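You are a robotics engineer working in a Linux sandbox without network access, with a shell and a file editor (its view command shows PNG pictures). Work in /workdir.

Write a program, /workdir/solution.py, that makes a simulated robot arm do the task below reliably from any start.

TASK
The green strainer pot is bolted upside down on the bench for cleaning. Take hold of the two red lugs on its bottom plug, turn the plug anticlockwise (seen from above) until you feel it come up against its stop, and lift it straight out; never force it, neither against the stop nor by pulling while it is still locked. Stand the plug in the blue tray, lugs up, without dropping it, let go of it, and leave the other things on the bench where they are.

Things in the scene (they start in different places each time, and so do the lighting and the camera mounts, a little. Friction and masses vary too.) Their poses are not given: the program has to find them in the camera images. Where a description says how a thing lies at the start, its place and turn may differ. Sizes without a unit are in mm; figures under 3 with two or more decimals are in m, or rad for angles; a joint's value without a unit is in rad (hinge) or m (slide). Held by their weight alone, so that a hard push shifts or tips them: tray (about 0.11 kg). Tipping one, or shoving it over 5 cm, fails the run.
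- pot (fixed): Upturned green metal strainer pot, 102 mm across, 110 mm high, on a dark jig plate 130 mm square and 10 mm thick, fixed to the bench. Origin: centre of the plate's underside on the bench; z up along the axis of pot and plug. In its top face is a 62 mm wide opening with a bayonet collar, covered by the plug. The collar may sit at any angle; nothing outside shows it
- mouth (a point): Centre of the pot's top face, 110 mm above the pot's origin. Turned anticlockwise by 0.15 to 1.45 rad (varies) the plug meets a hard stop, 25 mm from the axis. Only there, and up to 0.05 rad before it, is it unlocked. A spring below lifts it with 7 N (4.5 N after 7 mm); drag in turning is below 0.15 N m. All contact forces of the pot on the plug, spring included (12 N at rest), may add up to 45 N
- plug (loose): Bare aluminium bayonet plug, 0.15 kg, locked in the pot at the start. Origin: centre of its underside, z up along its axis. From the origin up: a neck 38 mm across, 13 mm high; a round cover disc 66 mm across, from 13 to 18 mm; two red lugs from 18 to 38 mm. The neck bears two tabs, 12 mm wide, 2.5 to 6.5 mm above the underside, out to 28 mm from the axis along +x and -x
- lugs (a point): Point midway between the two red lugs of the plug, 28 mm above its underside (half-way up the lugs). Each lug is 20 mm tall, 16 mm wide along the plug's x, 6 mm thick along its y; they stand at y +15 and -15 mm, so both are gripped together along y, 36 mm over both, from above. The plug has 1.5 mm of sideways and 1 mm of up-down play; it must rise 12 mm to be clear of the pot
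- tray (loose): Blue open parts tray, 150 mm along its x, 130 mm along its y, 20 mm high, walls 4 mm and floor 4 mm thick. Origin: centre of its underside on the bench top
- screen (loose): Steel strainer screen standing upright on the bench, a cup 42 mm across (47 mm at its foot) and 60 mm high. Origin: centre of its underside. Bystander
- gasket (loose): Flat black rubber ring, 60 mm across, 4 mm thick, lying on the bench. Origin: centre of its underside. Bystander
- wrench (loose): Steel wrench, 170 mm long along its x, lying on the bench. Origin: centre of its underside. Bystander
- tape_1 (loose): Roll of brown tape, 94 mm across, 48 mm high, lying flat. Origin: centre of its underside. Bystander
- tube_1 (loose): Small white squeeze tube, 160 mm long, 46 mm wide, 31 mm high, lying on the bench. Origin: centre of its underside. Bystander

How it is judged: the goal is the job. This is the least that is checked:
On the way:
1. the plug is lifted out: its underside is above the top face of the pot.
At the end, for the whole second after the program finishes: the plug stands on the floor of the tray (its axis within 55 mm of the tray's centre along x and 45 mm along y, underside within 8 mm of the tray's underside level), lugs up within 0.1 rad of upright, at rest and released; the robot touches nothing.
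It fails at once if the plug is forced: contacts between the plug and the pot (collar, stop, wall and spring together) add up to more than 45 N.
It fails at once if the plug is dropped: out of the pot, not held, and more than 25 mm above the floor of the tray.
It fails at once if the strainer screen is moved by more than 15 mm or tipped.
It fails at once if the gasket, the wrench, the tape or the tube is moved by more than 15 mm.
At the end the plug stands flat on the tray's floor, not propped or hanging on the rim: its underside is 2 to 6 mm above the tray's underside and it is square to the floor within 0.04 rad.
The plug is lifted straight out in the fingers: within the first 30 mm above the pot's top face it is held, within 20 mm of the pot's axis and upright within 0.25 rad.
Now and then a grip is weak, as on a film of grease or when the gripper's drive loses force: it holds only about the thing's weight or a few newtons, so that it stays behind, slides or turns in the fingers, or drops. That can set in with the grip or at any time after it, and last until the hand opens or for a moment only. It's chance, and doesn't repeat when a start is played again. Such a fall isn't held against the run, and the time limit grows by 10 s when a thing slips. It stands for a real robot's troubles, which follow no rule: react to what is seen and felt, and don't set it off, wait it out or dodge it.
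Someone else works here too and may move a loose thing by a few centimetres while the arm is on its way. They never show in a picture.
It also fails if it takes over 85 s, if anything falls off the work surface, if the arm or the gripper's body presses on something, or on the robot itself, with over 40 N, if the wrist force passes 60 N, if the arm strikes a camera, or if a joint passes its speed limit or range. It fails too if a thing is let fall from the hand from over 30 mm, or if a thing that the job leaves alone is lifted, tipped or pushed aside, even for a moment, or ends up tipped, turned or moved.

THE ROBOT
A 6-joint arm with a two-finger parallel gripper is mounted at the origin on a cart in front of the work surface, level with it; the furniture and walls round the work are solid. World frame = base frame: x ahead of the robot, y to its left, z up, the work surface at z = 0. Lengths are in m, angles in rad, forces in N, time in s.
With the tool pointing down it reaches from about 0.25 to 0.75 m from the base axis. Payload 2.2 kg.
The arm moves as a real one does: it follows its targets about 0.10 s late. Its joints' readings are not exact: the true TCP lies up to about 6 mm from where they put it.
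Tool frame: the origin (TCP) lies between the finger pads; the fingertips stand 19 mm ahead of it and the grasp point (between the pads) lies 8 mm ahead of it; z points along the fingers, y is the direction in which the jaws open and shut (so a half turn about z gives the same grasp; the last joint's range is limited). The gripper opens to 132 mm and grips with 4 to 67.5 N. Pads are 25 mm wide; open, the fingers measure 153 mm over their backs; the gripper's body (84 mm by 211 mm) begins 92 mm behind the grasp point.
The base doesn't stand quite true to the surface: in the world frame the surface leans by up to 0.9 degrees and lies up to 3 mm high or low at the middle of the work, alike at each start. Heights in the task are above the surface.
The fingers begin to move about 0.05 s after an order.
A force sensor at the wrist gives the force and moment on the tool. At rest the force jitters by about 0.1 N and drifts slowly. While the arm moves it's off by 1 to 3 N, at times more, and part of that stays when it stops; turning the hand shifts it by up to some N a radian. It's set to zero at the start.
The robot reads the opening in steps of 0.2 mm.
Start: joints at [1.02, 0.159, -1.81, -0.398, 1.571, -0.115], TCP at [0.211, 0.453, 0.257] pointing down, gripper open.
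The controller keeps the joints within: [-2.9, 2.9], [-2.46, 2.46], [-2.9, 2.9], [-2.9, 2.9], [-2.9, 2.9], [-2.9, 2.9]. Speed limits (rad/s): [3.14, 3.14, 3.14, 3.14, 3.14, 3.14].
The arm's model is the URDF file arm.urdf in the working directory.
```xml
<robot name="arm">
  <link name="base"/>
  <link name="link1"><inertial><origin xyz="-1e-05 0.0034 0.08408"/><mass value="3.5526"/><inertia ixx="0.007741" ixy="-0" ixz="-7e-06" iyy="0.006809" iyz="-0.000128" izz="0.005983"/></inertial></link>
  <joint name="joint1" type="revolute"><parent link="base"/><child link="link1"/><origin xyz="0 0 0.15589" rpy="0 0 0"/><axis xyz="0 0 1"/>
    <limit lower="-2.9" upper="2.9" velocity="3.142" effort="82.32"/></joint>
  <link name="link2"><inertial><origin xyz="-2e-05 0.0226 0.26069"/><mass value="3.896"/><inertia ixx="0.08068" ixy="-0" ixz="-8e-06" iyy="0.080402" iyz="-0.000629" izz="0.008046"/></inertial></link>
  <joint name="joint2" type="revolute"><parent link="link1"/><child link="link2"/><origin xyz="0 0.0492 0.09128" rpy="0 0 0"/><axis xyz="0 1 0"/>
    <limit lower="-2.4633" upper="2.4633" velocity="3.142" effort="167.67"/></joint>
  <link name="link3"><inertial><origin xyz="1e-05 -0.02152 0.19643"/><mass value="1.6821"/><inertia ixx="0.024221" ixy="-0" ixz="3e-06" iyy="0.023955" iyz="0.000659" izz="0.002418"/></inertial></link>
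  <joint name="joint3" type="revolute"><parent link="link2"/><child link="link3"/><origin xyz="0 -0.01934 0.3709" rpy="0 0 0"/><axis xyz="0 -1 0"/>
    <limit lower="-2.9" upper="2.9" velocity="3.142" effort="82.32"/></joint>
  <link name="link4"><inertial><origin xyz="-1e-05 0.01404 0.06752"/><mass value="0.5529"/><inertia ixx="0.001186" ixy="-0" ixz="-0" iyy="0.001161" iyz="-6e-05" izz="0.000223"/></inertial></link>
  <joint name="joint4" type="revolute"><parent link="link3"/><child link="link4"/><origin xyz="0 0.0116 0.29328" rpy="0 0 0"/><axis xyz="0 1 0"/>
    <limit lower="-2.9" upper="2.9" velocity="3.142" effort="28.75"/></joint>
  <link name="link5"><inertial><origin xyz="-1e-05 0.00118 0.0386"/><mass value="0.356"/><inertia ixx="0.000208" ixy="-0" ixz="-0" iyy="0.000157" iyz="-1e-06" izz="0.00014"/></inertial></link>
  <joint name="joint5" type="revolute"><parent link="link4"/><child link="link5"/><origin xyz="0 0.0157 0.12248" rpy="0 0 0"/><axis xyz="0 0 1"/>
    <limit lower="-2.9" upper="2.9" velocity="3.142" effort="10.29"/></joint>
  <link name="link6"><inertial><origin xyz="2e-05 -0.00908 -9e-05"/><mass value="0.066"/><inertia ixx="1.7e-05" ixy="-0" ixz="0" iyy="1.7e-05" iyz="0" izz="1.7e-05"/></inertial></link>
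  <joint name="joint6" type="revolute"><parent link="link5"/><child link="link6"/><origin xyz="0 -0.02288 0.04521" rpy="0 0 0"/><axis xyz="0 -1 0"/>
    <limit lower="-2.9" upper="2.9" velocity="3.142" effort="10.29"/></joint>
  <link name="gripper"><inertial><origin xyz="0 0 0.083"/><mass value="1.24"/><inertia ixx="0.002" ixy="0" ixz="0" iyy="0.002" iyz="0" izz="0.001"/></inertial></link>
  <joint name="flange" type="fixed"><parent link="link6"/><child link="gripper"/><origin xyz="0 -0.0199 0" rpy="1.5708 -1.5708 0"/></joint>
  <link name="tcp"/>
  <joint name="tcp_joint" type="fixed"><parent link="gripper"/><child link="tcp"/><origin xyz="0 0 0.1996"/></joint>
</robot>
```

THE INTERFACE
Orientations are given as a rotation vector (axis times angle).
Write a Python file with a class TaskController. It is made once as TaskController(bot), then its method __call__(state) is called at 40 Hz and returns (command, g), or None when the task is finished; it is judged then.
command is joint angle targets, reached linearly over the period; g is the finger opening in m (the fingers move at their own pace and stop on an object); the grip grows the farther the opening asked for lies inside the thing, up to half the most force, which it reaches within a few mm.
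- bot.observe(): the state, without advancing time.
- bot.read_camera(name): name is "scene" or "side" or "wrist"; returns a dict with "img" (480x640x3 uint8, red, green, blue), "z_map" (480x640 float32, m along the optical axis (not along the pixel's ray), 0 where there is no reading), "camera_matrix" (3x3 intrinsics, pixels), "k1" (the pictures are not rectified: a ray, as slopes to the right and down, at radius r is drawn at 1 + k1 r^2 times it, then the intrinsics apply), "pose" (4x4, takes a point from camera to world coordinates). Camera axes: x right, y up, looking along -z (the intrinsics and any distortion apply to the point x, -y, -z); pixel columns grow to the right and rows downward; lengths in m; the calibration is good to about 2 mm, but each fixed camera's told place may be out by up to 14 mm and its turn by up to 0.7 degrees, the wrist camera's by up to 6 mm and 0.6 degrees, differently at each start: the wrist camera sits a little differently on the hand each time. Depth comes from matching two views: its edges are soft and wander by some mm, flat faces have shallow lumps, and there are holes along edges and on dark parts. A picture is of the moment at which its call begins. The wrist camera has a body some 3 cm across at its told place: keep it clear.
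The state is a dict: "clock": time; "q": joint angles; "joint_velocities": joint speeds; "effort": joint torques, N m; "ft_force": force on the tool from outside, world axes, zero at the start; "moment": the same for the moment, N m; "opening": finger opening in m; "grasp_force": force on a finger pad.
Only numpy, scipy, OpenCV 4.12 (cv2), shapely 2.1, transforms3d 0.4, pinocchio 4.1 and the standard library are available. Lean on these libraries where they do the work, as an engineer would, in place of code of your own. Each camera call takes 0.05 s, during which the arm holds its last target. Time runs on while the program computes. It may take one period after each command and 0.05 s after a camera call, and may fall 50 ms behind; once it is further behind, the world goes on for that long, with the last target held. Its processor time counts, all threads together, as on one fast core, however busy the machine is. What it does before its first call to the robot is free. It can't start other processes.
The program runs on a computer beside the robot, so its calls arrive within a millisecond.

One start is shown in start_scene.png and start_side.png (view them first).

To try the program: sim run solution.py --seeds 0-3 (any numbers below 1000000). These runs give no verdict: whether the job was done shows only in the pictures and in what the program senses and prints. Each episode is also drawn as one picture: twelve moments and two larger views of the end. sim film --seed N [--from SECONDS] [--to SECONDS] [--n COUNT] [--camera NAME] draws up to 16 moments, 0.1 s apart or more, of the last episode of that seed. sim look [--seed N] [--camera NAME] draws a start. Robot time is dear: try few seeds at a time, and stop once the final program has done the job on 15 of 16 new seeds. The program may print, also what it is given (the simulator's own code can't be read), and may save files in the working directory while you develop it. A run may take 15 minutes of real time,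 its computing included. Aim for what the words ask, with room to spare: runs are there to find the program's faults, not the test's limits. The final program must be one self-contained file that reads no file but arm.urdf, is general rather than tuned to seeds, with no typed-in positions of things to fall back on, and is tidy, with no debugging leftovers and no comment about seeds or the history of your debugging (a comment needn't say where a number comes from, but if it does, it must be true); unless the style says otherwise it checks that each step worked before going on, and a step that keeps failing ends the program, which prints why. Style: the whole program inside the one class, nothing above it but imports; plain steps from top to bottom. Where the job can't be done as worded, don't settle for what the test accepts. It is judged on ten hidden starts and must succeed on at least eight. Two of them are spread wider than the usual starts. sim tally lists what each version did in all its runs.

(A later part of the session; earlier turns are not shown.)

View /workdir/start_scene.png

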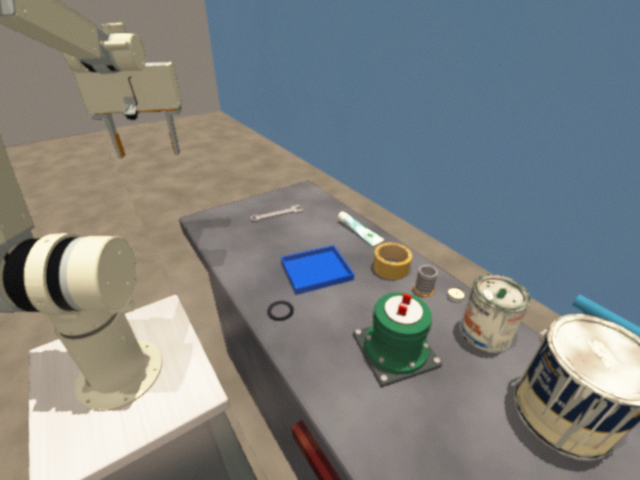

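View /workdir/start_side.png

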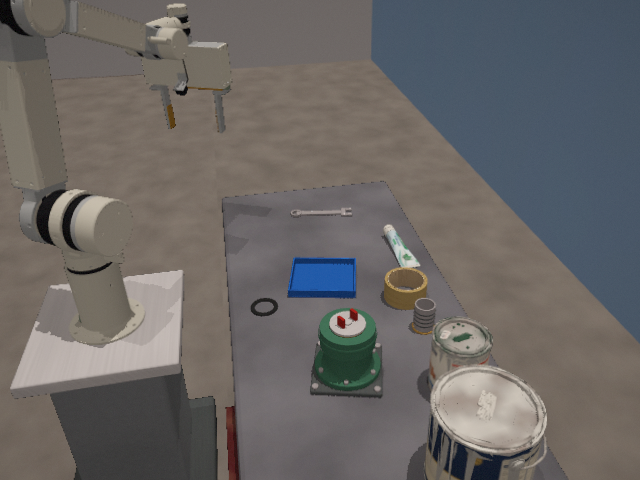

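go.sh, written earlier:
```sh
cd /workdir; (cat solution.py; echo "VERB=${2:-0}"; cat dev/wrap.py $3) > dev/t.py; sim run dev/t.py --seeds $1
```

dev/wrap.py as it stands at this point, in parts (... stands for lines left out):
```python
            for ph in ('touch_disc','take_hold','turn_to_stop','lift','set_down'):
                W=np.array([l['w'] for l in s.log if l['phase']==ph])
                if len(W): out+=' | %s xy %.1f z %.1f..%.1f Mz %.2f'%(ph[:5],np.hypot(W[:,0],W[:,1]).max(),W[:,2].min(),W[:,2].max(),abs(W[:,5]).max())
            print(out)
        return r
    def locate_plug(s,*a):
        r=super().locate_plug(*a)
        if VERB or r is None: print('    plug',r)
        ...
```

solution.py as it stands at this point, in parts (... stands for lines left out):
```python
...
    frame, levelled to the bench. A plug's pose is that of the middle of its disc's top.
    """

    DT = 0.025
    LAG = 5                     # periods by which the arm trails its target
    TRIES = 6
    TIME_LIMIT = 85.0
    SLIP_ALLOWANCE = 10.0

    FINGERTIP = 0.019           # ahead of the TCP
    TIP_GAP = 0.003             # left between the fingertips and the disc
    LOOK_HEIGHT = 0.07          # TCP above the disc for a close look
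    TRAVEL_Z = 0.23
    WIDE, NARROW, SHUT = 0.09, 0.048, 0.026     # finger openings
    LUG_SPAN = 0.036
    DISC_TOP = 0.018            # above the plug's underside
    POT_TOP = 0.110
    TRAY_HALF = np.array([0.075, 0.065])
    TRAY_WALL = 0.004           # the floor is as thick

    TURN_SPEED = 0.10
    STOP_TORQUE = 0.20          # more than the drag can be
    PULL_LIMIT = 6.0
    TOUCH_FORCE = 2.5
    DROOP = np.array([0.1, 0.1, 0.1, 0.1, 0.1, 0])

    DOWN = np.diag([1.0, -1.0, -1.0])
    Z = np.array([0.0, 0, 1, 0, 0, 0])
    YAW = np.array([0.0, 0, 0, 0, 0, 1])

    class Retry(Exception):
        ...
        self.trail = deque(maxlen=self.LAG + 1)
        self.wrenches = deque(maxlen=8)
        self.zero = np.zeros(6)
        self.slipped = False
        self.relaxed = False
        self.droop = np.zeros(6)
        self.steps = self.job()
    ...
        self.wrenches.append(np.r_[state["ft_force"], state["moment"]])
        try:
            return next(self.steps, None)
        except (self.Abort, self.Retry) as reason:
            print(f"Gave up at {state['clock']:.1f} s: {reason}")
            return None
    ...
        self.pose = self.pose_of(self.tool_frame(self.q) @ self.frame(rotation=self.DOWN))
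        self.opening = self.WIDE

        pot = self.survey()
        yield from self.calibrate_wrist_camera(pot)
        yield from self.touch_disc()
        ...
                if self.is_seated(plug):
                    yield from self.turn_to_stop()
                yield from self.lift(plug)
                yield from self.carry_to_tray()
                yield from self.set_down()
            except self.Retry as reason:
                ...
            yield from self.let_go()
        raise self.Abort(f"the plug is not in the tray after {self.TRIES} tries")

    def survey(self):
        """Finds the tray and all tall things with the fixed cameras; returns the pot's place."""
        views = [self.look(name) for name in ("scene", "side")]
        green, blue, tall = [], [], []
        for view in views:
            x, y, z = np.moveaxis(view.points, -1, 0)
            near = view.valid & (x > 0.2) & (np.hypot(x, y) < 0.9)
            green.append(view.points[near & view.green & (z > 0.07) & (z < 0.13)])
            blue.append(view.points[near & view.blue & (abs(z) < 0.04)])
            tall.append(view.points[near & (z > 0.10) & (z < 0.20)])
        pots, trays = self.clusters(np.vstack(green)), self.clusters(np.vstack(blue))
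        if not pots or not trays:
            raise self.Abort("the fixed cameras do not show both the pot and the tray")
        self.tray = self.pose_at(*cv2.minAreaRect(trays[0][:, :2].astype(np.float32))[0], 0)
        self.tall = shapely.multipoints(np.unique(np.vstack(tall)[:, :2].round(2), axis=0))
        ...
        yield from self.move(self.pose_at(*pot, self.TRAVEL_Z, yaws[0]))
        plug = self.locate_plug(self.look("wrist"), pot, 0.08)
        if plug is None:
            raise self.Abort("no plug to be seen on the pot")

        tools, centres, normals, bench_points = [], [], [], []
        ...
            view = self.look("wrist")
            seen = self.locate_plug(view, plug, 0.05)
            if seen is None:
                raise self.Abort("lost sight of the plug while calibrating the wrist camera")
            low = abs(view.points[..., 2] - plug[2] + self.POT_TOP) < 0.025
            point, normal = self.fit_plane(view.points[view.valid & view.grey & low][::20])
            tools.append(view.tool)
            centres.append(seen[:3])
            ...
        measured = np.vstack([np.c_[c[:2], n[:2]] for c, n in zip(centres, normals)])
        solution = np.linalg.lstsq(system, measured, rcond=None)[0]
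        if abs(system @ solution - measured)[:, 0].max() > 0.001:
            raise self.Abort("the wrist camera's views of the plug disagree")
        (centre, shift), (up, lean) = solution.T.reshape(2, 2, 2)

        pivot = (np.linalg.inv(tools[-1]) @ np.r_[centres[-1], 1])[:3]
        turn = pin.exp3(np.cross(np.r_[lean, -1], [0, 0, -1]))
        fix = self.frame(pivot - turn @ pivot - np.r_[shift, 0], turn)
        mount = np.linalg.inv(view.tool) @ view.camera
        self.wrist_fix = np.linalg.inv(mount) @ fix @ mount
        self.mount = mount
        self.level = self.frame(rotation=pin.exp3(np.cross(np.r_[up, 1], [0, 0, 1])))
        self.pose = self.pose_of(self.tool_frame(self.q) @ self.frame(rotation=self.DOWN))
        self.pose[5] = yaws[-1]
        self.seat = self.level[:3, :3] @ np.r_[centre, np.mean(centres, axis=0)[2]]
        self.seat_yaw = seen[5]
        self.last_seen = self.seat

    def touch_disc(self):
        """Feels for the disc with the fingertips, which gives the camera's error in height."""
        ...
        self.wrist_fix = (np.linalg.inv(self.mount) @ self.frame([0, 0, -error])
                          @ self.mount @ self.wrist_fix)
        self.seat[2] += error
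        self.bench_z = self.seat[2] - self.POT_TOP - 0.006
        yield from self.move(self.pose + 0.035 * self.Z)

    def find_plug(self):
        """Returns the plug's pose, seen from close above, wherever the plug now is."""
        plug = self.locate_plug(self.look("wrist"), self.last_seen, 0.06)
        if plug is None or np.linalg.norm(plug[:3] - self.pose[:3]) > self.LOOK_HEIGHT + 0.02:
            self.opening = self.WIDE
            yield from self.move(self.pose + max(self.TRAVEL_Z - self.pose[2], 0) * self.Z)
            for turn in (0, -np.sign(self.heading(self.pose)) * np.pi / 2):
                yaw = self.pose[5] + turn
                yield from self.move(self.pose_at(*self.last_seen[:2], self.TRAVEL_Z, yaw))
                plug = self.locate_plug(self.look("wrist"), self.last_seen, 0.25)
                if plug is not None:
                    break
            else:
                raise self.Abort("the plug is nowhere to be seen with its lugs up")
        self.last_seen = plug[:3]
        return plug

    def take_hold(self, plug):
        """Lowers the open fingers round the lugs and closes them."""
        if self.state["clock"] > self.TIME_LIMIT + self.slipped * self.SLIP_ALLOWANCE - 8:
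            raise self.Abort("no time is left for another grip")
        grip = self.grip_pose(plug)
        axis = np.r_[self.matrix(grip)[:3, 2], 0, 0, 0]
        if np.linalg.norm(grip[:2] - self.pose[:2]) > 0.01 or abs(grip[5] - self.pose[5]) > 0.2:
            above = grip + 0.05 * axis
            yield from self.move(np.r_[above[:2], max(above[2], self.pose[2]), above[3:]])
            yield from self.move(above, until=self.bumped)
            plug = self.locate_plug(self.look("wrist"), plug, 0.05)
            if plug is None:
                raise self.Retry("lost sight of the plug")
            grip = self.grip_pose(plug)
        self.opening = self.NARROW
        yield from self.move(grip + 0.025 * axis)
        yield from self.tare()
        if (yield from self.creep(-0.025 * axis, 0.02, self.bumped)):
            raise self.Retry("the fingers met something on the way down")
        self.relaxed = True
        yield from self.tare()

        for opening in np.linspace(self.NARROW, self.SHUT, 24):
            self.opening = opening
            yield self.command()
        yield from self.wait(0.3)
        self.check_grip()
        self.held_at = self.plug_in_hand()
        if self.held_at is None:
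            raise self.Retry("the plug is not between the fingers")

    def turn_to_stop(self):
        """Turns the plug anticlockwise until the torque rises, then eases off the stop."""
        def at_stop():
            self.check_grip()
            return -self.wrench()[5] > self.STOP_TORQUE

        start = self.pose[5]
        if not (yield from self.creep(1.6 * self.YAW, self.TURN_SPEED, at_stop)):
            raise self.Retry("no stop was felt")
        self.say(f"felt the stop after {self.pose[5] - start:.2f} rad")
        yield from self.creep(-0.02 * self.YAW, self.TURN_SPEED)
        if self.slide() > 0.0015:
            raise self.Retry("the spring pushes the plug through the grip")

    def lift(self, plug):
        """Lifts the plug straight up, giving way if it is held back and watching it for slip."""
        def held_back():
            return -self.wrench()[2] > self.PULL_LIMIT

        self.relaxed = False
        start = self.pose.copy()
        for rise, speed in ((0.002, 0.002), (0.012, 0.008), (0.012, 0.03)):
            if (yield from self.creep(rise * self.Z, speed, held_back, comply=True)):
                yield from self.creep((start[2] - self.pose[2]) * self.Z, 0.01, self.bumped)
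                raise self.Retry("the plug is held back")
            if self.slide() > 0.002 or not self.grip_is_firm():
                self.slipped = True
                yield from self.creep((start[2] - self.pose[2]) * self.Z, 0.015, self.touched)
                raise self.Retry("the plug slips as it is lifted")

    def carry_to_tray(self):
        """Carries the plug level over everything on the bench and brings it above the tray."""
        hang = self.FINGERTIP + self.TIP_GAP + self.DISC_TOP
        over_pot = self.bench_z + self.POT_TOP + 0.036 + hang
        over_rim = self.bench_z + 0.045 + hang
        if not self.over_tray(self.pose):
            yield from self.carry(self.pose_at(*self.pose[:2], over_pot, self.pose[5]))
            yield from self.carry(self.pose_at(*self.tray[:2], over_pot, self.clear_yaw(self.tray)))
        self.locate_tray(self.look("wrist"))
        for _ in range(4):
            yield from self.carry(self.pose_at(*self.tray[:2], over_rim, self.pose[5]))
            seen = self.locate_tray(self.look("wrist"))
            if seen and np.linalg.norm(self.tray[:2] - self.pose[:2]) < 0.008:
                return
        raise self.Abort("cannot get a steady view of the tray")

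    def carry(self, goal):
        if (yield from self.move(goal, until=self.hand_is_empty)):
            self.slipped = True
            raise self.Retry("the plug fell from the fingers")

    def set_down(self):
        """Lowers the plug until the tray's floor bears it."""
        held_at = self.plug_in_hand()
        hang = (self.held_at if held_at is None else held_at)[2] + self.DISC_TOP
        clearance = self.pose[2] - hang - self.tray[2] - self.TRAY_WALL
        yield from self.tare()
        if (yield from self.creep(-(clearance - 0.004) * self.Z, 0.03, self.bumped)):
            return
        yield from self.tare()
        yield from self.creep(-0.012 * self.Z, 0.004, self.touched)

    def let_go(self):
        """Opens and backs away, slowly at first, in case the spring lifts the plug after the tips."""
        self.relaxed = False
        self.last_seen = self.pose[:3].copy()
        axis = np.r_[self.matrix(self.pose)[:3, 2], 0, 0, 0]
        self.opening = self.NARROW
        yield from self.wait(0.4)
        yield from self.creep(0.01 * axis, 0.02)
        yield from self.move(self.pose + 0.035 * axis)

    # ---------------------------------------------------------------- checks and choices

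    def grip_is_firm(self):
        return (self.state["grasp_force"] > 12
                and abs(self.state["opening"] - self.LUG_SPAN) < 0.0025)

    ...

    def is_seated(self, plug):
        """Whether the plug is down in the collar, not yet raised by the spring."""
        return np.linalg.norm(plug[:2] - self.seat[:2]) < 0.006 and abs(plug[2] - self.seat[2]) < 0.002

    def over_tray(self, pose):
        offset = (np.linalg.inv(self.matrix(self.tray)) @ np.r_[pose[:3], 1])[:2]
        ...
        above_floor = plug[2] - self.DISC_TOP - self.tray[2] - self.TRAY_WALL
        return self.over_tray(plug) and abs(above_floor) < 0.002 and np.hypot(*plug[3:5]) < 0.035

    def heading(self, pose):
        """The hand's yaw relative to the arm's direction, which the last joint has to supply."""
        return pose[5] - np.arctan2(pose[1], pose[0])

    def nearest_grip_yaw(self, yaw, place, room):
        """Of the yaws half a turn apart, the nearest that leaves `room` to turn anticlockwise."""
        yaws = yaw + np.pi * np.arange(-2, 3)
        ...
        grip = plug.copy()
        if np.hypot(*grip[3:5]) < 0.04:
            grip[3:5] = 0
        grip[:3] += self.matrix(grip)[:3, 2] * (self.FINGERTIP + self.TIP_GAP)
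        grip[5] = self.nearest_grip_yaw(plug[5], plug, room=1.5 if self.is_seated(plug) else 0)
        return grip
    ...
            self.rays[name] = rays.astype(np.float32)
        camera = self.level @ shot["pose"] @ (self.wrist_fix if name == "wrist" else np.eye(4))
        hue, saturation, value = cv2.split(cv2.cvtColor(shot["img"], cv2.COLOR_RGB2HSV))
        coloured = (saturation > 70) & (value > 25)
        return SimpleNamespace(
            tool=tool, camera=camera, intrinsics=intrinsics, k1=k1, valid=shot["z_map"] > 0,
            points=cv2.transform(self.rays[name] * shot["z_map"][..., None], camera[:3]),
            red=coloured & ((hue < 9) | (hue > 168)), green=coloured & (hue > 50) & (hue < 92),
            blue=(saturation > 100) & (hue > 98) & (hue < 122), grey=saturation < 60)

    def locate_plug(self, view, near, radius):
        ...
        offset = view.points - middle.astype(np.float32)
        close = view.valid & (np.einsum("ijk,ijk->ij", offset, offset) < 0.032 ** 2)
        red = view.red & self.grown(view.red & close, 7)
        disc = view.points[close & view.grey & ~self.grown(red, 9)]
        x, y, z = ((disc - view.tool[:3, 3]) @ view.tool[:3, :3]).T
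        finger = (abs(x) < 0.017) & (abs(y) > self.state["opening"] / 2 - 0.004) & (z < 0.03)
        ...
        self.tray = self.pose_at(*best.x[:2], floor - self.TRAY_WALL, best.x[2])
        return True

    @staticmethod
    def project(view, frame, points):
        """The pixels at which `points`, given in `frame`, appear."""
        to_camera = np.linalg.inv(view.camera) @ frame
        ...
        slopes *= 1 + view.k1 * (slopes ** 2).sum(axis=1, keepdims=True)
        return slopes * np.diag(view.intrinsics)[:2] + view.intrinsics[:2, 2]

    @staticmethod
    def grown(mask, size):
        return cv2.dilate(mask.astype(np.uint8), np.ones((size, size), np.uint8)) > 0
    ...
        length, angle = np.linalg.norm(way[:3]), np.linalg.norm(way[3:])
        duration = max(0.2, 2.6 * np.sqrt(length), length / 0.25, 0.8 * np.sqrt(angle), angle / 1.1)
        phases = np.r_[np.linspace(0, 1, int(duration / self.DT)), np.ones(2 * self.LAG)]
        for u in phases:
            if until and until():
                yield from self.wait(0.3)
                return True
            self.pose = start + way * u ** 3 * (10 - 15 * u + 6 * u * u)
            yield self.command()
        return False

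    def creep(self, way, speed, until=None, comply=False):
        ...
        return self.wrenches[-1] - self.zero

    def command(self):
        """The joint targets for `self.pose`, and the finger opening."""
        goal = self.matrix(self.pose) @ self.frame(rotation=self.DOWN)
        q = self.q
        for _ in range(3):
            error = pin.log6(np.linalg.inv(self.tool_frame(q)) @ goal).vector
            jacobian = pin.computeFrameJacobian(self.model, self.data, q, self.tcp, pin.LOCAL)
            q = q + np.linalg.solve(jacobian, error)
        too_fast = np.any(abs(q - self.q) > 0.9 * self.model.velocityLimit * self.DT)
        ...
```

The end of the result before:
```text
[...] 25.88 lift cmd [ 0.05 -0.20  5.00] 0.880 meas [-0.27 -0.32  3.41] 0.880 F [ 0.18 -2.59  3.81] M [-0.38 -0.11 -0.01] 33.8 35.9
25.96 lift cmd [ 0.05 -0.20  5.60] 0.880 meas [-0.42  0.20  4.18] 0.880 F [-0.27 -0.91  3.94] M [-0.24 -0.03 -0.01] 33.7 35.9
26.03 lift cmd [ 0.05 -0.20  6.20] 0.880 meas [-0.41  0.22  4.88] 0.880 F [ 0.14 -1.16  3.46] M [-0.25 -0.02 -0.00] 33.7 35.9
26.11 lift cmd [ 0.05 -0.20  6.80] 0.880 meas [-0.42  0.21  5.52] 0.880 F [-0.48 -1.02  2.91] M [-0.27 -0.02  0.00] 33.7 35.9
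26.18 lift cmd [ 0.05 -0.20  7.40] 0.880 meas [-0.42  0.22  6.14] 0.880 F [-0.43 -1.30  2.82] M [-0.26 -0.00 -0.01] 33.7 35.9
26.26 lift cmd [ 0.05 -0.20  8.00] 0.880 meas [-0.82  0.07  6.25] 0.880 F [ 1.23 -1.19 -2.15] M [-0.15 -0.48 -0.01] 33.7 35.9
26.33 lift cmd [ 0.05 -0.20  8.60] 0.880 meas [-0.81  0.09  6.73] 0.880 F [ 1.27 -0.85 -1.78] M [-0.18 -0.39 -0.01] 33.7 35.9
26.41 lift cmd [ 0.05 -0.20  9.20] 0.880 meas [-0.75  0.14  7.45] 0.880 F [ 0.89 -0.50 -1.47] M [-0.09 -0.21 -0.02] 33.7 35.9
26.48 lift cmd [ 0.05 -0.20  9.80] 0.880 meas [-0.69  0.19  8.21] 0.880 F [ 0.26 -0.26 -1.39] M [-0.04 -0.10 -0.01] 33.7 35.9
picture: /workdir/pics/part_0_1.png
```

View /workdir/pics/part_0_1.png

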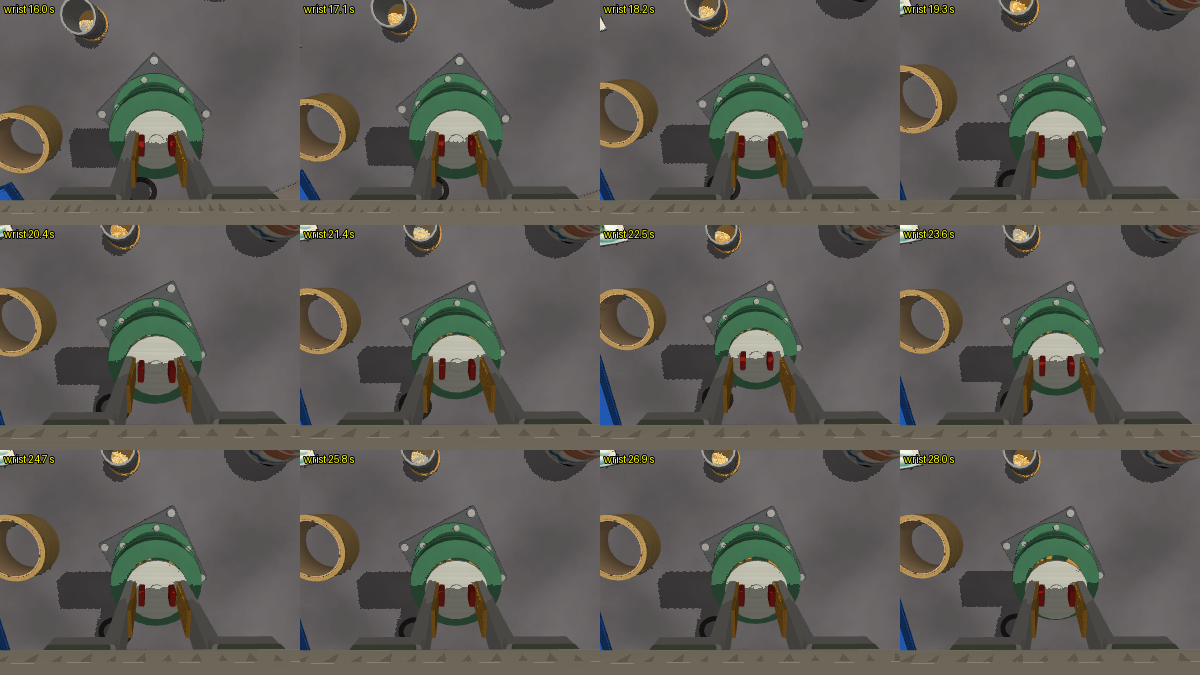

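```bash
cd /workdir; python3 - <<'E'
import re
s=open('solution.py').read()
def rep(a,b):
    global s
    assert s.count(a)==1,(s.count(a),a)
    s=s.replace(a,b)
def between(a,b,new):
    global s
    i=s.index(a);j=s.index(b,i);s=s[:i]+new+s[j:]

between('    DT = 0.025','    DOWN = ','''    DT = 0.025
    LAG = 5                     # periods by which the arm trails its target
    GRIPS = 5                   # tries at the job before giving up
    TRIES = 3                   # tries at a single step

    FINGERTIP = 0.019           # ahead of the TCP
    TIP_GAP = 0.003             # left between the fingertips and the disc
    LOOK_HEIGHT = 0.07          # TCP above the disc for a close look
    TRAVEL_Z = 0.23
    WIDE, NARROW, SHUT = 0.09, 0.048, 0.026     # finger openings
    LUG_SPAN = 0.036
    DISC_TOP = 0.018            # above the plug's underside
    POT_TOP = 0.110
    CLEAR_RISE = 0.012          # takes the plug from its seat to the pot's top face
    TRAY_HALF = np.array([0.075, 0.065])
    TRAY_WALL = 0.004           # the floor is as thick

    TURN_SPEED = 0.10
    STOP_TORQUE = 0.20          # more than the drag can be
    PULL_LIMIT = 6.0
    TOUCH_FORCE = 2.5
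    CRASH_FORCE = 15.0
    FIRM_GRIP = 29.0            # a sound grip presses each pad with about 34 N
    DROOP = np.array([0.1, 0.1, 0.1, 0.1, 0.1, 0])      # rad per share of a joint's torque limit

''')
rep('''        self.slipped = False
''','')
between('        pot = self.survey()','    def survey','''        pot = yield from self.persist(self.survey)
        yield from self.persist(self.calibrate_wrist_camera, pot)
        yield from self.touch_disc()

        plug = yield from self.find_plug()
        for _ in range(self.GRIPS):
            try:
                yield from self.take_hold(plug)
                if self.is_seated(plug):
                    yield from self.turn_to_stop()
                yield from self.lift()
                yield from self.carry_to_tray()
                yield from self.set_down()
            except self.Retry as reason:
                self.say(f"taking a new grip: {reason}")
            yield from self.let_go()
            plug = yield from self.find_plug()
            if self.stands_in_tray(plug):
                self.say("the plug stands in the tray")
                return
        raise self.Abort(f"the plug is not in the tray after {self.GRIPS} grips")

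    def persist(self, step, *arguments):
        """Runs a step again if it goes wrong."""
        for _ in range(self.TRIES):
            try:
                return (yield from step(*arguments))
            except self.Retry as reason:
                self.say(reason)
        raise self.Abort(f"{step.__name__} keeps failing")

''')
rep('except (self.Abort, self.Retry) as reason','except self.Abort as reason')
rep('''        views = [self.look(name) for name in ("scene", "side")]
''','''        yield self.command()
        views = [self.look(name) for name in ("scene", "side")]
''')
rep('(z > 0.07) & (z < 0.13)','(z > 0.03) & (z < 0.13)')
rep('self.Abort("the fixed cam','self.Retry("the fixed cam')
rep('self.Abort("no plug to','self.Retry("no plug to')
rep('self.Abort("lost sight of the plug while','self.Retry("lost sight of the plug while')
rep('self.Abort("the wrist camera\'s','self.Retry("the wrist camera\'s')
rep('view.valid & view.grey & low','view.valid & low & ~view.blue')
rep('close & view.grey & ~self','close & ~self')
rep('''(hue < 122), grey=saturation < 60)''','''(hue < 122))''')
rep('''        coloured = (saturation > 70) & (value > 25)
''','''        coloured = (saturation > 60) & (value > 20)
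''')
rep('''        mount = np.linalg.inv(view.tool) @ view.camera
        self.wrist_fix = np.linalg.inv(mount) @ fix @ mount
        self.mount = mount
''','''        self.mount = np.linalg.inv(view.tool) @ view.camera
        self.wrist_fix = np.linalg.inv(self.mount) @ fix @ self.mount
''')
rep('''        pivot = (np''','''        # The camera's lean and shift are undone in the tool frame, about the point looked at.
        pivot = (np''')
rep("self.bench_z = self.seat[2] - self.POT_TOP - 0.006","self.bench_z = self.seat[2] - self.DISC_TOP + self.CLEAR_RISE - self.POT_TOP")

between('    def find_plug','    # ---------------------------------------------------------------- checks','''    def find_plug(self):
        """Returns the plug's pose: it is under the hand, or else it is searched for from higher up."""
        place = self.pose.copy()
        plug = self.locate_plug(self.look("wrist"), place, 0.06)
        if plug is not None:
            return plug
        self.opening = self.WIDE
        yield from self.move(self.pose_at(*place[:2], self.TRAVEL_Z, place[5]))
        for heading in (0, 1.8, -1.8):
            yaw = np.arctan2(place[1], place[0]) + heading
            yield from self.move(self.pose_at(*place[:2], self.TRAVEL_Z, yaw))
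            plug = self.locate_plug(self.look("wrist"), place, 0.3)
            if plug is not None:
                return plug
        raise self.Abort("the plug is nowhere to be seen with its lugs up")

    def take_hold(self, plug):
        """Lowers the open fingers round the lugs and closes them."""
        self.opening = self.NARROW
        grip = self.grip_pose(plug)
        above = grip + 0.05 * self.axis(grip)
        if np.linalg.norm(above[:3] - self.pose[:3]) > 0.025 or abs(grip[5] - self.pose[5]) > 0.2:
            clear_z = max(self.pose[2], above[2])
            if np.linalg.norm(above[:2] - self.pose[:2]) > 0.025:
                clear_z = max(clear_z, self.bench_z + self.POT_TOP + 0.05)
                yield from self.move(np.r_[self.pose[:2], clear_z, self.pose[3:]])
            yield from self.move(np.r_[above[:2], clear_z, above[3:]])
            yield from self.move(above)
            plug = self.locate_plug(self.look("wrist"), plug, 0.05)
            if plug is None:
                raise self.Retry("lost sight of the plug")
            grip = self.grip_pose(plug)

        yield from self.move(grip + 0.025 * self.axis(grip))
        yield from self.tare()
        if (yield from self.creep(-0.025 * self.axis(grip), 0.02, self.bumped)):
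            raise self.Retry("the fingers met something on the way down")
        self.relaxed = True
        yield from self.tare()
        for self.opening in np.linspace(self.NARROW, self.SHUT, 24):
            yield self.command()
        yield from self.wait(0.3)
        self.check_grip()
        self.held_at = self.plug_in_hand()
        if self.held_at is None:
            raise self.Retry("the plug is not between the fingers")

    def turn_to_stop(self):
        """Turns the plug anticlockwise until the torque rises, then eases off the stop."""
        def at_stop():
            self.check_grip()
            return -self.wrench()[5] > self.STOP_TORQUE

        start = self.pose[5]
        if not (yield from self.creep(1.6 * self.YAW, self.TURN_SPEED, at_stop)):
            raise self.Retry("no stop was felt")
        self.say(f"felt the stop after {self.pose[5] - start:.2f} rad")
        yield from self.creep(-0.02 * self.YAW, self.TURN_SPEED)
        if self.slide() > 0.0015:
            raise self.Retry("the spring pushes the plug through the grip")

    def lift(self):
        """Lifts the plug straight up; puts it back if it is held back or slips."""
        def held_back():
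            return -self.wrench()[2] > self.PULL_LIMIT

        self.relaxed = False
        start = self.pose[2]
        for rise, speed in ((0.003, 0.002), (0.007, 0.008), (0.015, 0.02)):
            if (yield from self.creep(rise * self.Z, speed, held_back, comply=True)):
                yield from self.creep((start - self.pose[2]) * self.Z, 0.01, self.bumped)
                raise self.Retry("the plug is held back")
            disc_z = self.pose[2] - self.held_at[2]
            in_pot = self.over_pot(self.pose) and disc_z < self.seat[2] + self.CLEAR_RISE
            if self.slide() > (0.002 if in_pot else 0.004) or (in_pot and not self.grip_is_firm()):
                yield from self.creep((start - self.pose[2]) * self.Z, 0.015, self.touched)
                raise self.Retry("the grip gives way in the lift")

    def carry_to_tray(self):
        """Carries the plug upright, above everything on the bench, to over the tray."""
        if not self.over_tray(self.pose):
            height = self.bench_z + self.POT_TOP + 0.036 + self.held_at[2] + self.DISC_TOP
            yield from self.carry(self.pose_at(*self.pose[:2], height, self.pose[5]))
            yield from self.carry(self.pose_at(*self.tray[:2], height, self.clear_yaw(self.tray)))

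    def set_down(self):
        """Centres the plug just above the tray, which may have moved, and lowers it to the floor."""
        hang = self.held_at[2] + self.DISC_TOP
        for _ in range(2 * self.TRIES):
            seen = self.locate_tray(self.look("wrist"))
            hover = self.pose_at(*self.tray[:2], self.bench_z + 0.035 + hang, self.pose[5])
            if not seen or np.linalg.norm(hover - self.pose) > 0.008:
                yield from self.carry(hover)
                continue
            held_at = self.plug_in_hand()
            if held_at is not None:
                hang = held_at[2] + self.DISC_TOP
            clearance = self.pose[2] - hang - self.tray[2] - self.TRAY_WALL
            yield from self.tare()
            stopped = yield from self.creep(-(clearance - 0.005) * self.Z, 0.025,
                                            lambda: self.bumped() or self.hand_is_empty())
            if self.hand_is_empty():
                raise self.Retry("the plug fell from the fingers")
            if not stopped:
                yield from self.tare()
                if (yield from self.creep(-0.012 * self.Z, 0.004, self.touched)):
                    return
            self.say("the plug did not meet the tray's floor where expected")
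            yield from self.carry(hover)
        raise self.Abort("cannot bring the plug down on the tray's floor")

    def carry(self, goal):
        if (yield from self.move(goal, until=self.hand_is_empty)):
            raise self.Retry("the plug fell from the fingers")

    def let_go(self):
        """Opens and backs away, slowly at first, since the spring may lift the plug after the tips."""
        self.relaxed = False
        self.opening = self.NARROW
        yield from self.wait(0.4)
        yield from self.creep(0.01 * self.axis(self.pose), 0.02)
        yield from self.move(self.pose + 0.035 * self.axis(self.pose))

''')
rep('''        self.last_seen = self.seat
''','')
rep('self.state["grasp_force"] > 12','self.state["grasp_force"] > self.FIRM_GRIP')
rep('''        return np.linalg.norm(plug[:2] - self.seat[:2]) < 0.006 and abs(plug[2] - self.seat[2]) < 0.002
''','''        return self.over_pot(plug) and abs(plug[2] - self.seat[2]) < 0.002

    def over_pot(self, pose):
        return np.linalg.norm(pose[:2] - self.seat[:2]) < 0.008
''')
between('    def heading','    def nearest_grip_yaw','')
rep("grip[:3] += self.matrix(grip)[:3, 2] * (self.FINGERTIP + self.TIP_GAP)","grip += (self.FINGERTIP + self.TIP_GAP) * self.axis(grip)")
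rep('''        for u in phases:
''','''        force = self.wrench()[:3]
        for u in phases:
            if np.linalg.norm(self.wrench()[:3] - force) > self.CRASH_FORCE:
                raise self.Abort("the hand ran into something")
''')
rep('''        """The joint targets for `self.pose`, and the finger opening."""
''','''        """The joint targets for `self.pose`, and the finger opening.

        The joints stick, and their servos wind up on the smallest error until they strain
        at whatever is held. While the arm is relaxed, its targets give way to that torque.
        """
''')
rep('''    @staticmethod
    def pose_of''','''    def axis(self, pose):
        """The pose's own upward direction, as a change of pose."""
        return np.r_[self.matrix(pose)[:3, 2], 0, 0, 0]

    @staticmethod
    def pose_of''')
open('solution.py','w').write(s)
s=open('dev/wrap.py').read()
s=s.replace("""            print(out)""","""            print(out)
            G=[(round(l['clock'],1),l['phase'],round(l['grasp_force'])) for l in s.log if l['g']<.0261 and l['grasp_force']<31]
            if G: print('weak',G[0],G[-1])""")
s+='''    def clusters(s,*a,**k):
        r=super().clusters(*a,**k)
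        if s.state['clock']<.2: print('    clusters',[len(x) for x in r][:3],end='')
        return r
'''
open('dev/wrap.py','w').write(s)
E
cat > dev/inj.py <<'E'

B2=TaskController
class TaskController(B2):
    fired=None
    def __call__(s,st):
        r=super().__call__(st)
        if r is None: return r
        if s.fired is None and s.phase=='carry_to_tray':
            d=np.linalg.norm(s.pose[:2]-s.seat[:2]); D=np.linalg.norm(s.tray[:2]-s.seat[:2])
            want={46868:.05,48453:D/2,39994:D-.075,51466:.002,47742:.025,44789:D-.05}
            k=min(want,key=lambda k:abs(k-s.seat[0]*1e5))
            if d>want[k]: s.fired=st['clock']; print('INJECT',st['clock'],d,D)
        if s.fired is not None and st['clock']<s.fired+.2: return r[0],.039
        return r
E
bash dev/go.sh 0-5 0 dev/inj.py
```

```text
seed 0: ran (42.55 s)
  peaks (forces smoothed over 0.04 s; joint_speed as a share of its limit): {'wrist_N': 6.85, 'joint_speed': 0.67}
  printed:
        clusters [3028, 116]    clusters [7732]15.1 s: taking a new grip: poor grip (19 N at 35.9 mm)
    33.7 s: felt the stop after 1.31 rad
    INJECT 38.775 0.05583925904127584 0.22033689904133935
    39.4 s: taking a new grip: the plug fell from the fingers
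        final off [14.3902 24.1215 22.3977] tilt [-0.008   0.0037] seat [0.4687 0.0524 0.1117] tray [ 0.5161 -0.1726]
    41.1 s: the plug stands in the tray
    log 46869 | touch xy 3.0 z -2.4..5.1 Mz 0.04 | take_ xy 2.3 z -2.4..2.4 Mz 0.04 | turn_ xy 5.2 z -0.3..5.7 Mz 0.24 | lift xy 5.1 z -3.0..5.4 Mz 0.12
    weak (38.9, 'carry_to_tray', 0) (39.4, 'carry_to_tray', 0)
seed 1: ran (53.6 s)
  peaks (forces smoothed over 0.04 s; joint_speed as a share of its limit): {'wrist_N': 6.84, 'joint_speed': 0.67}
  printed:
        clusters [3440, 127]    clusters [3961]19.5 s: felt the stop after 0.32 rad
    INJECT 24.925 0.18757026526526438 0.35318229774764587
    25.6 s: taking a new grip: the plug fell from the fingers
        plug None
    34.8 s: taking a new grip: poor grip (8 N at 35.9 mm)
        final off [-0.1041  0.8153 22.2324] tilt [-0.0048  0.0041] seat [ 0.4845 -0.1229  0.1117] tray [0.4124 0.2211]
    52.2 s: the plug stands in the tray
    log 48451 | touch xy 3.0 z -2.4..4.7 Mz 0.03 | take_ xy 3.3 z -2.6..2.3 Mz 0.02 | turn_ xy 5.6 z 0.1..5.2 Mz 0.20 | lift xy 5.9 z -2.8..4.9 Mz 0.12 | set_d xy 2.4 z -4.4..5.1 Mz 0.02
    weak (25.0, 'carry_to_tray', 0) (34.8, 'take_hold', 8)
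seed 2: ran (33.37 s)
  peaks (forces smoothed over 0.04 s; joint_speed as a share of its limit): {'wrist_N': 8.21, 'joint_speed': 0.67}; upsets: ['tray was moved 19 mm at 29.7 s']
  printed:
        clusters [2394, 110]    clusters [6097]23.9 s: felt the stop after 0.99 rad
    INJECT 29.6 0.29012984459994473 0.363478508630085
    30.2 s: taking a new grip: the plug fell from the fingers
        final off [-32.3946  -2.087   22.2919] tilt [0.0039 0.0016] seat [0.4    0.2325 0.1116] tray [ 0.596 -0.105]
    32.0 s: the plug stands in the tray
    log 39997 | touch xy 3.5 z -2.2..4.8 Mz 0.02 | take_ xy 3.3 z -1.4..0.8 Mz 0.01 | turn_ xy 5.7 z 0.1..6.9 Mz 0.25 | lift xy 3.9 z -2.3..5.7 Mz 0.08
    weak (29.7, 'carry_to_tray', 0) (30.2, 'carry_to_tray', 0)
seed 3: ran (48.95 s, 0.05 s of it while the program computed)
  peaks (forces smoothed over 0.04 s; joint_speed as a share of its limit): {'wrist_N': 7.03, 'joint_speed': 0.67}; upsets: ['tray was moved 25 mm at 1.3 s']
  printed:
        clusters [3554, 122]    clusters [3416]21.4 s: felt the stop after 0.46 rad
    INJECT 26.15 0.002497185723491303 0.4289408839585871
    26.8 s: taking a new grip: the plug fell from the fingers
        plug None
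        final off [-0.3976  0.2859 22.2457] tilt [-0.0042  0.0043] seat [ 0.5147 -0.1792  0.1119] tray [0.4877 0.2618]
    47.5 s: the plug stands in the tray
    log 51466 | touch xy 2.4 z -2.4..4.4 Mz 0.02 | take_ xy 2.6 z -1.9..2.1 Mz 0.04 | turn_ xy 5.4 z -0.3..5.3 Mz 0.26 | lift xy 5.6 z -2.8..4.9 Mz 0.12 | set_d xy 2.2 z -3.1..4.0 Mz 0.02
    weak (26.2, 'carry_to_tray', 0) (26.8, 'carry_to_tray', 0)
seed 4: ran (49.28 s)
  peaks (forces smoothed over 0.04 s; joint_speed as a share of its limit): {'wrist_N': 6.51, 'joint_speed': 0.67}
  printed:
        clusters [2666, 108]    clusters [7357]22.0 s: felt the stop after 0.84 rad
    INJECT 26.95 0.02753669496161984 0.25393215586954293
    27.6 s: taking a new grip: the plug fell from the fingers
        plug None
        final off [ 0.6018  0.3572 22.241 ] tilt [ 0.004  -0.0016] seat [0.4774 0.0879 0.1117] tray [ 0.5384 -0.1588]
    47.9 s: the plug stands in the tray
    log 47743 | touch xy 3.0 z -1.7..5.1 Mz 0.04 | take_ xy 3.1 z -2.3..1.8 Mz 0.03 | turn_ xy 4.0 z -0.1..5.9 Mz 0.26 | lift xy 2.7 z -2.5..5.5 Mz 0.04 | set_d xy 1.8 z -3.4..3.6 Mz 0.02
    weak (27.0, 'carry_to_tray', 0) (27.6, 'carry_to_tray', 0)
seed 5: ran (43.9 s)
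  peaks (forces smoothed over 0.04 s; joint_speed as a share of its limit): {'wrist_N': 7.24, 'joint_speed': 0.67}
  printed:
        clusters [4666, 127]    clusters [4523]28.0 s: felt the stop after 1.22 rad
    INJECT 33.75 0.310087737818506 0.3588729871759995
    34.4 s: taking a new grip: the plug fell from the fingers
        plug None
        plug None
        plug None
        plug None
    Gave up at 42.5 s: the plug is nowhere to be seen with its lugs up
    log 44784 | touch xy 3.4 z -3.0..4.6 Mz 0.05 | take_ xy 0.9 z -1.2..1.0 Mz 0.02 | turn_ xy 6.3 z -0.6..5.1 Mz 0.21 | lift xy 5.2 z -2.5..5.5 Mz 0.09
    weak (33.8, 'carry_to_tray', 0) (34.4, 'carry_to_tray', 0)
seed 0 drawn, picture: /workdir/pics/film_19_0.png
seed 1 drawn, picture: /workdir/pics/film_19_1.png
seed 2 drawn, picture: /workdir/pics/film_19_2.png
seed 3 drawn, picture: /workdir/pics/film_19_3.png
seed 4 drawn, picture: /workdir/pics/film_19_4.png
seed 5 drawn, picture: /workdir/pics/film_19_5.png
6 run
```

View /workdir/pics/film_19_5.png

```bash
cd /workdir; sim film --seed 0 --from 38.6 --to 40.1 --n 12 --camera side; sim film --seed 4 --from 26.8 --to 40 --n 12 --camera side
```

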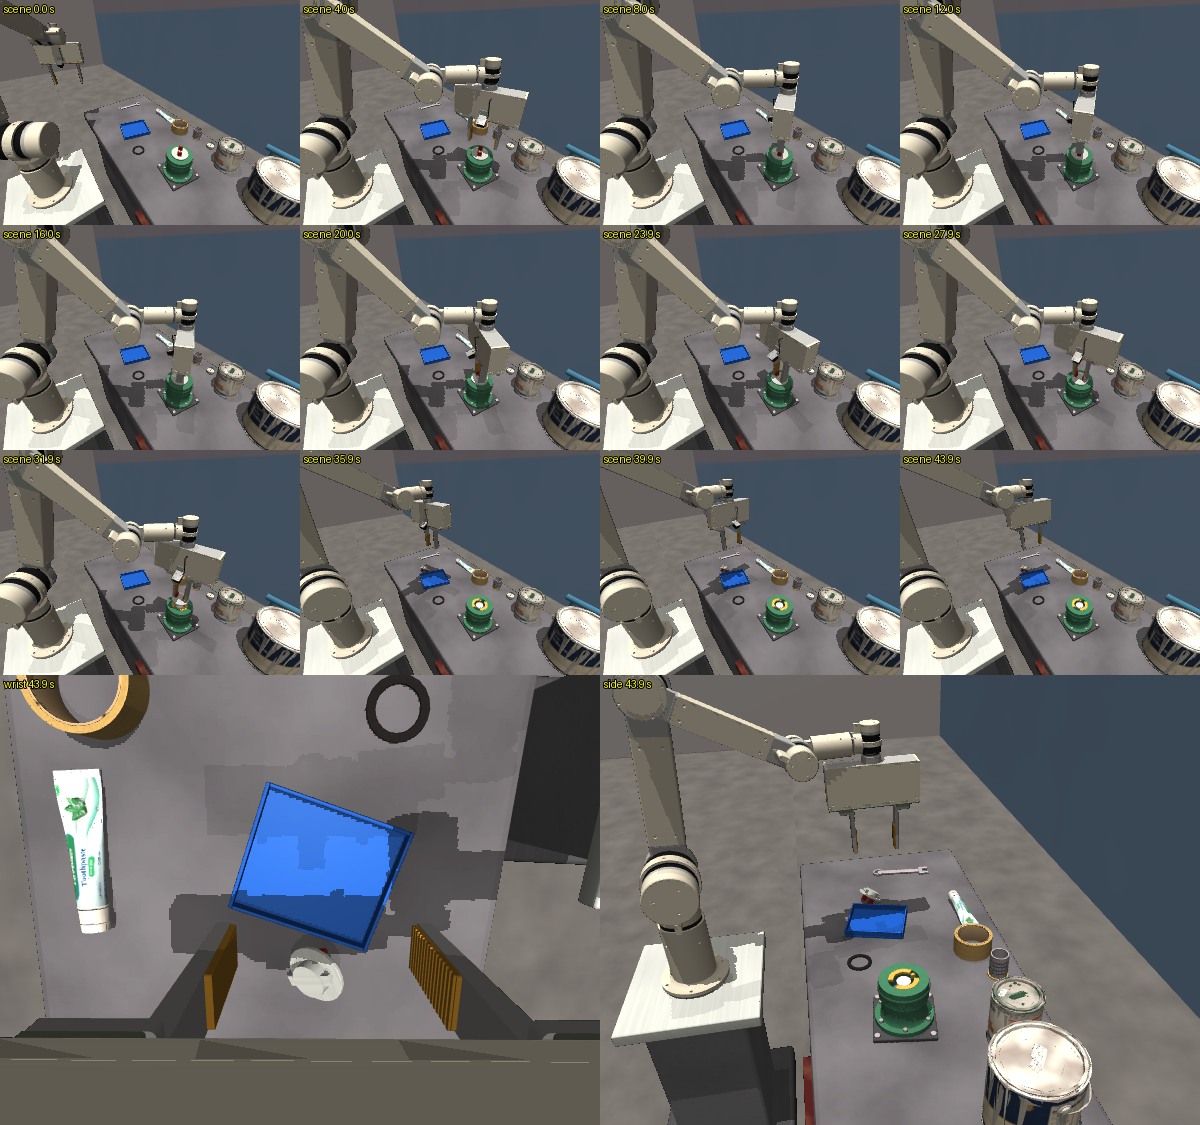

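```text
picture: /workdir/pics/part_1_0.png
picture: /workdir/pics/part_2_4.png
```

View /workdir/pics/part_1_0.png

View /workdir/pics/part_2_4.png

```bash
cd /workdir; python3 - <<'E'
import pickle,glob
for f in sorted(glob.glob('dev/log_*')):
    L=pickle.load(open(f,'rb'));o=[];p=0
    for l in L:
        v=round(l['grasp_force']) if l['g']<.031 else -1
        if abs(v-p)>2: o.append((round(l['clock'],2),l['phase'][:4],v));p=v
    print(f,o)
E
```

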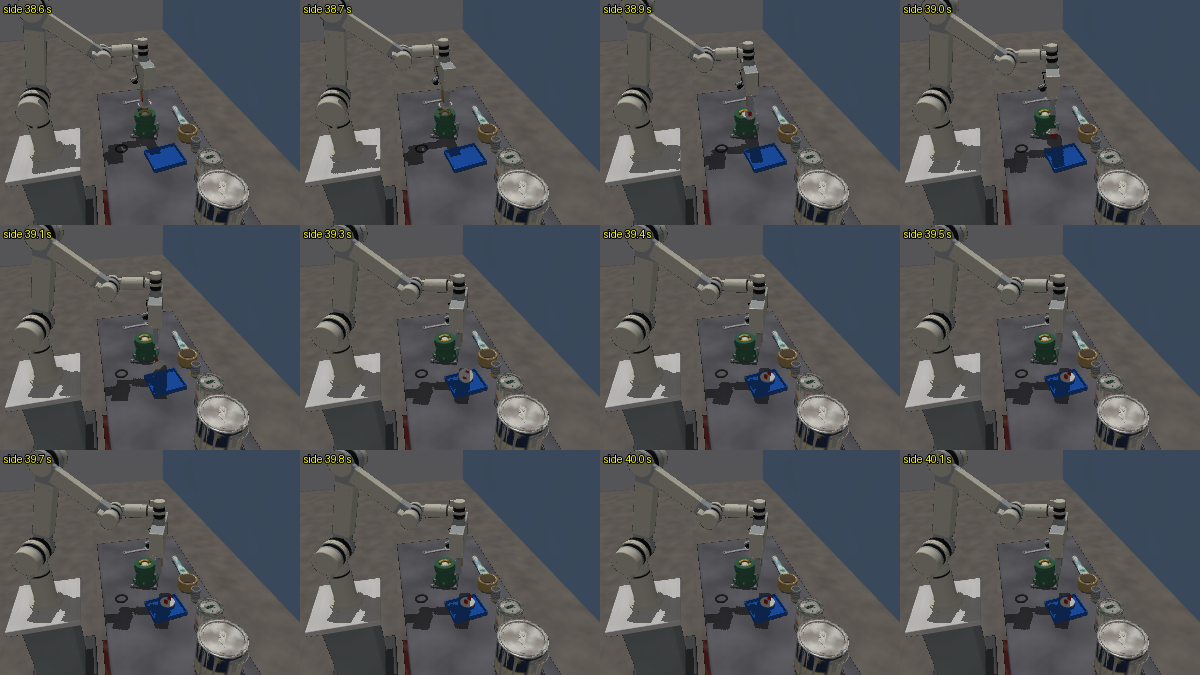

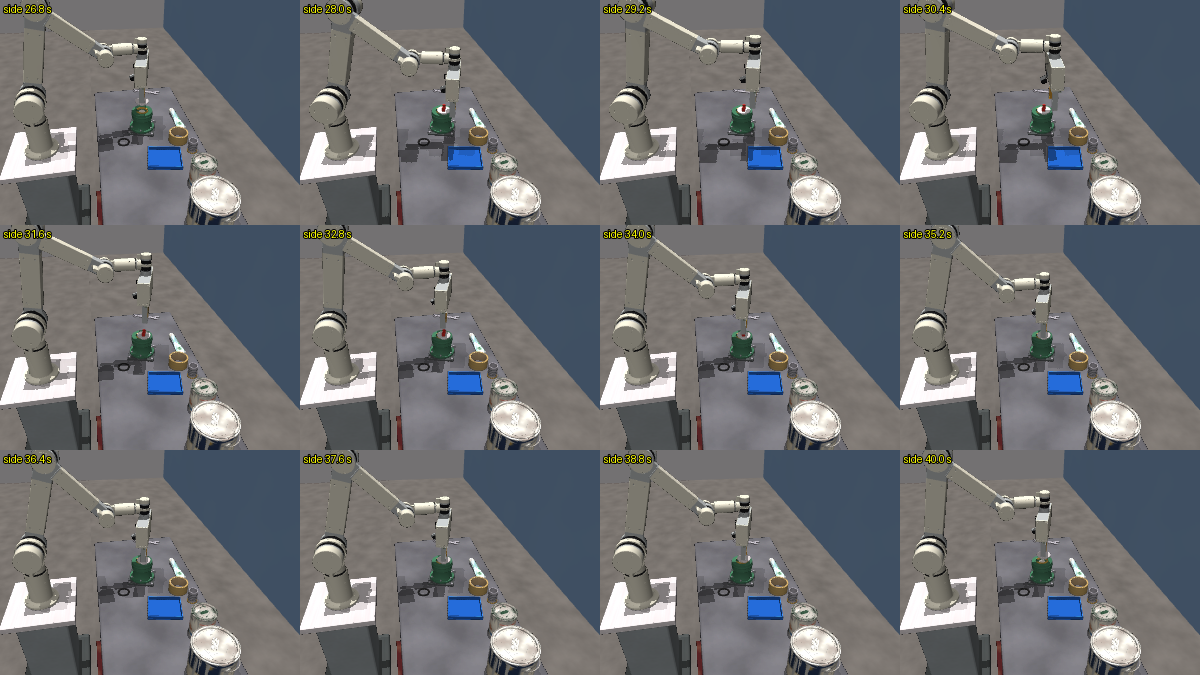

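```text
dev/log_39994.pkl [(13.12, 'take', 34), (13.3, 'take', 27), (13.32, 'take', 23), (22.32, 'turn', 27), (22.35, 'turn', 22), (24.48, 'let_', -1), (29.1, 'take', 34), (39.62, 'let_', -1)]
dev/log_39997.pkl [(13.12, 'take', 34), (29.68, 'carr', 0)]
dev/log_44542.pkl [(14.4, 'take', 34), (29.35, 'let_', -1)]
dev/log_44784.pkl [(14.93, 'take', 34), (33.83, 'carr', 0)]
dev/log_44789.pkl [(14.82, 'take', 34), (38.35, 'let_', -1)]
dev/log_46424.pkl [(14.08, 'take', 34), (34.71, 'let_', -1)]
dev/log_46868.pkl [(14.05, 'take', 34), (38.75, 'let_', -1)]
dev/log_46869.pkl [(14.0, 'take', 34), (15.12, 'let_', -1), (19.75, 'take', 34), (38.85, 'carr', 0)]
dev/log_47742.pkl [(12.72, 'take', 34), (32.38, 'let_', -1)]
dev/log_47743.pkl [(12.65, 'take', 34), (27.02, 'carr', 0), (35.62, 'take', 34), (46.12, 'let_', -1)]
dev/log_48009.pkl [(14.88, 'take', 34), (34.38, 'let_', -1)]
dev/log_48451.pkl [(15.47, 'take', 34), (25.0, 'carr', 0), (34.35, 'take', 34), (34.5, 'take', 19), (34.52, 'take', 11), (34.58, 'take', 8), (34.8, 'let_', -1), (39.48, 'take', 34), (50.45, 'let_', -1)]
dev/log_48453.pkl [(15.55, 'take', 34), (15.72, 'take', 29), (15.75, 'take', 26), (17.9, 'turn', 31), (17.93, 'turn', 26), (20.25, 'let_', -1), (24.88, 'take', 34), (35.45, 'let_', -1)]
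dev/log_51466.pkl [(15.9, 'take', 34), (26.23, 'carr', 0), (34.52, 'take', 34), (45.75, 'let_', -1)]
```

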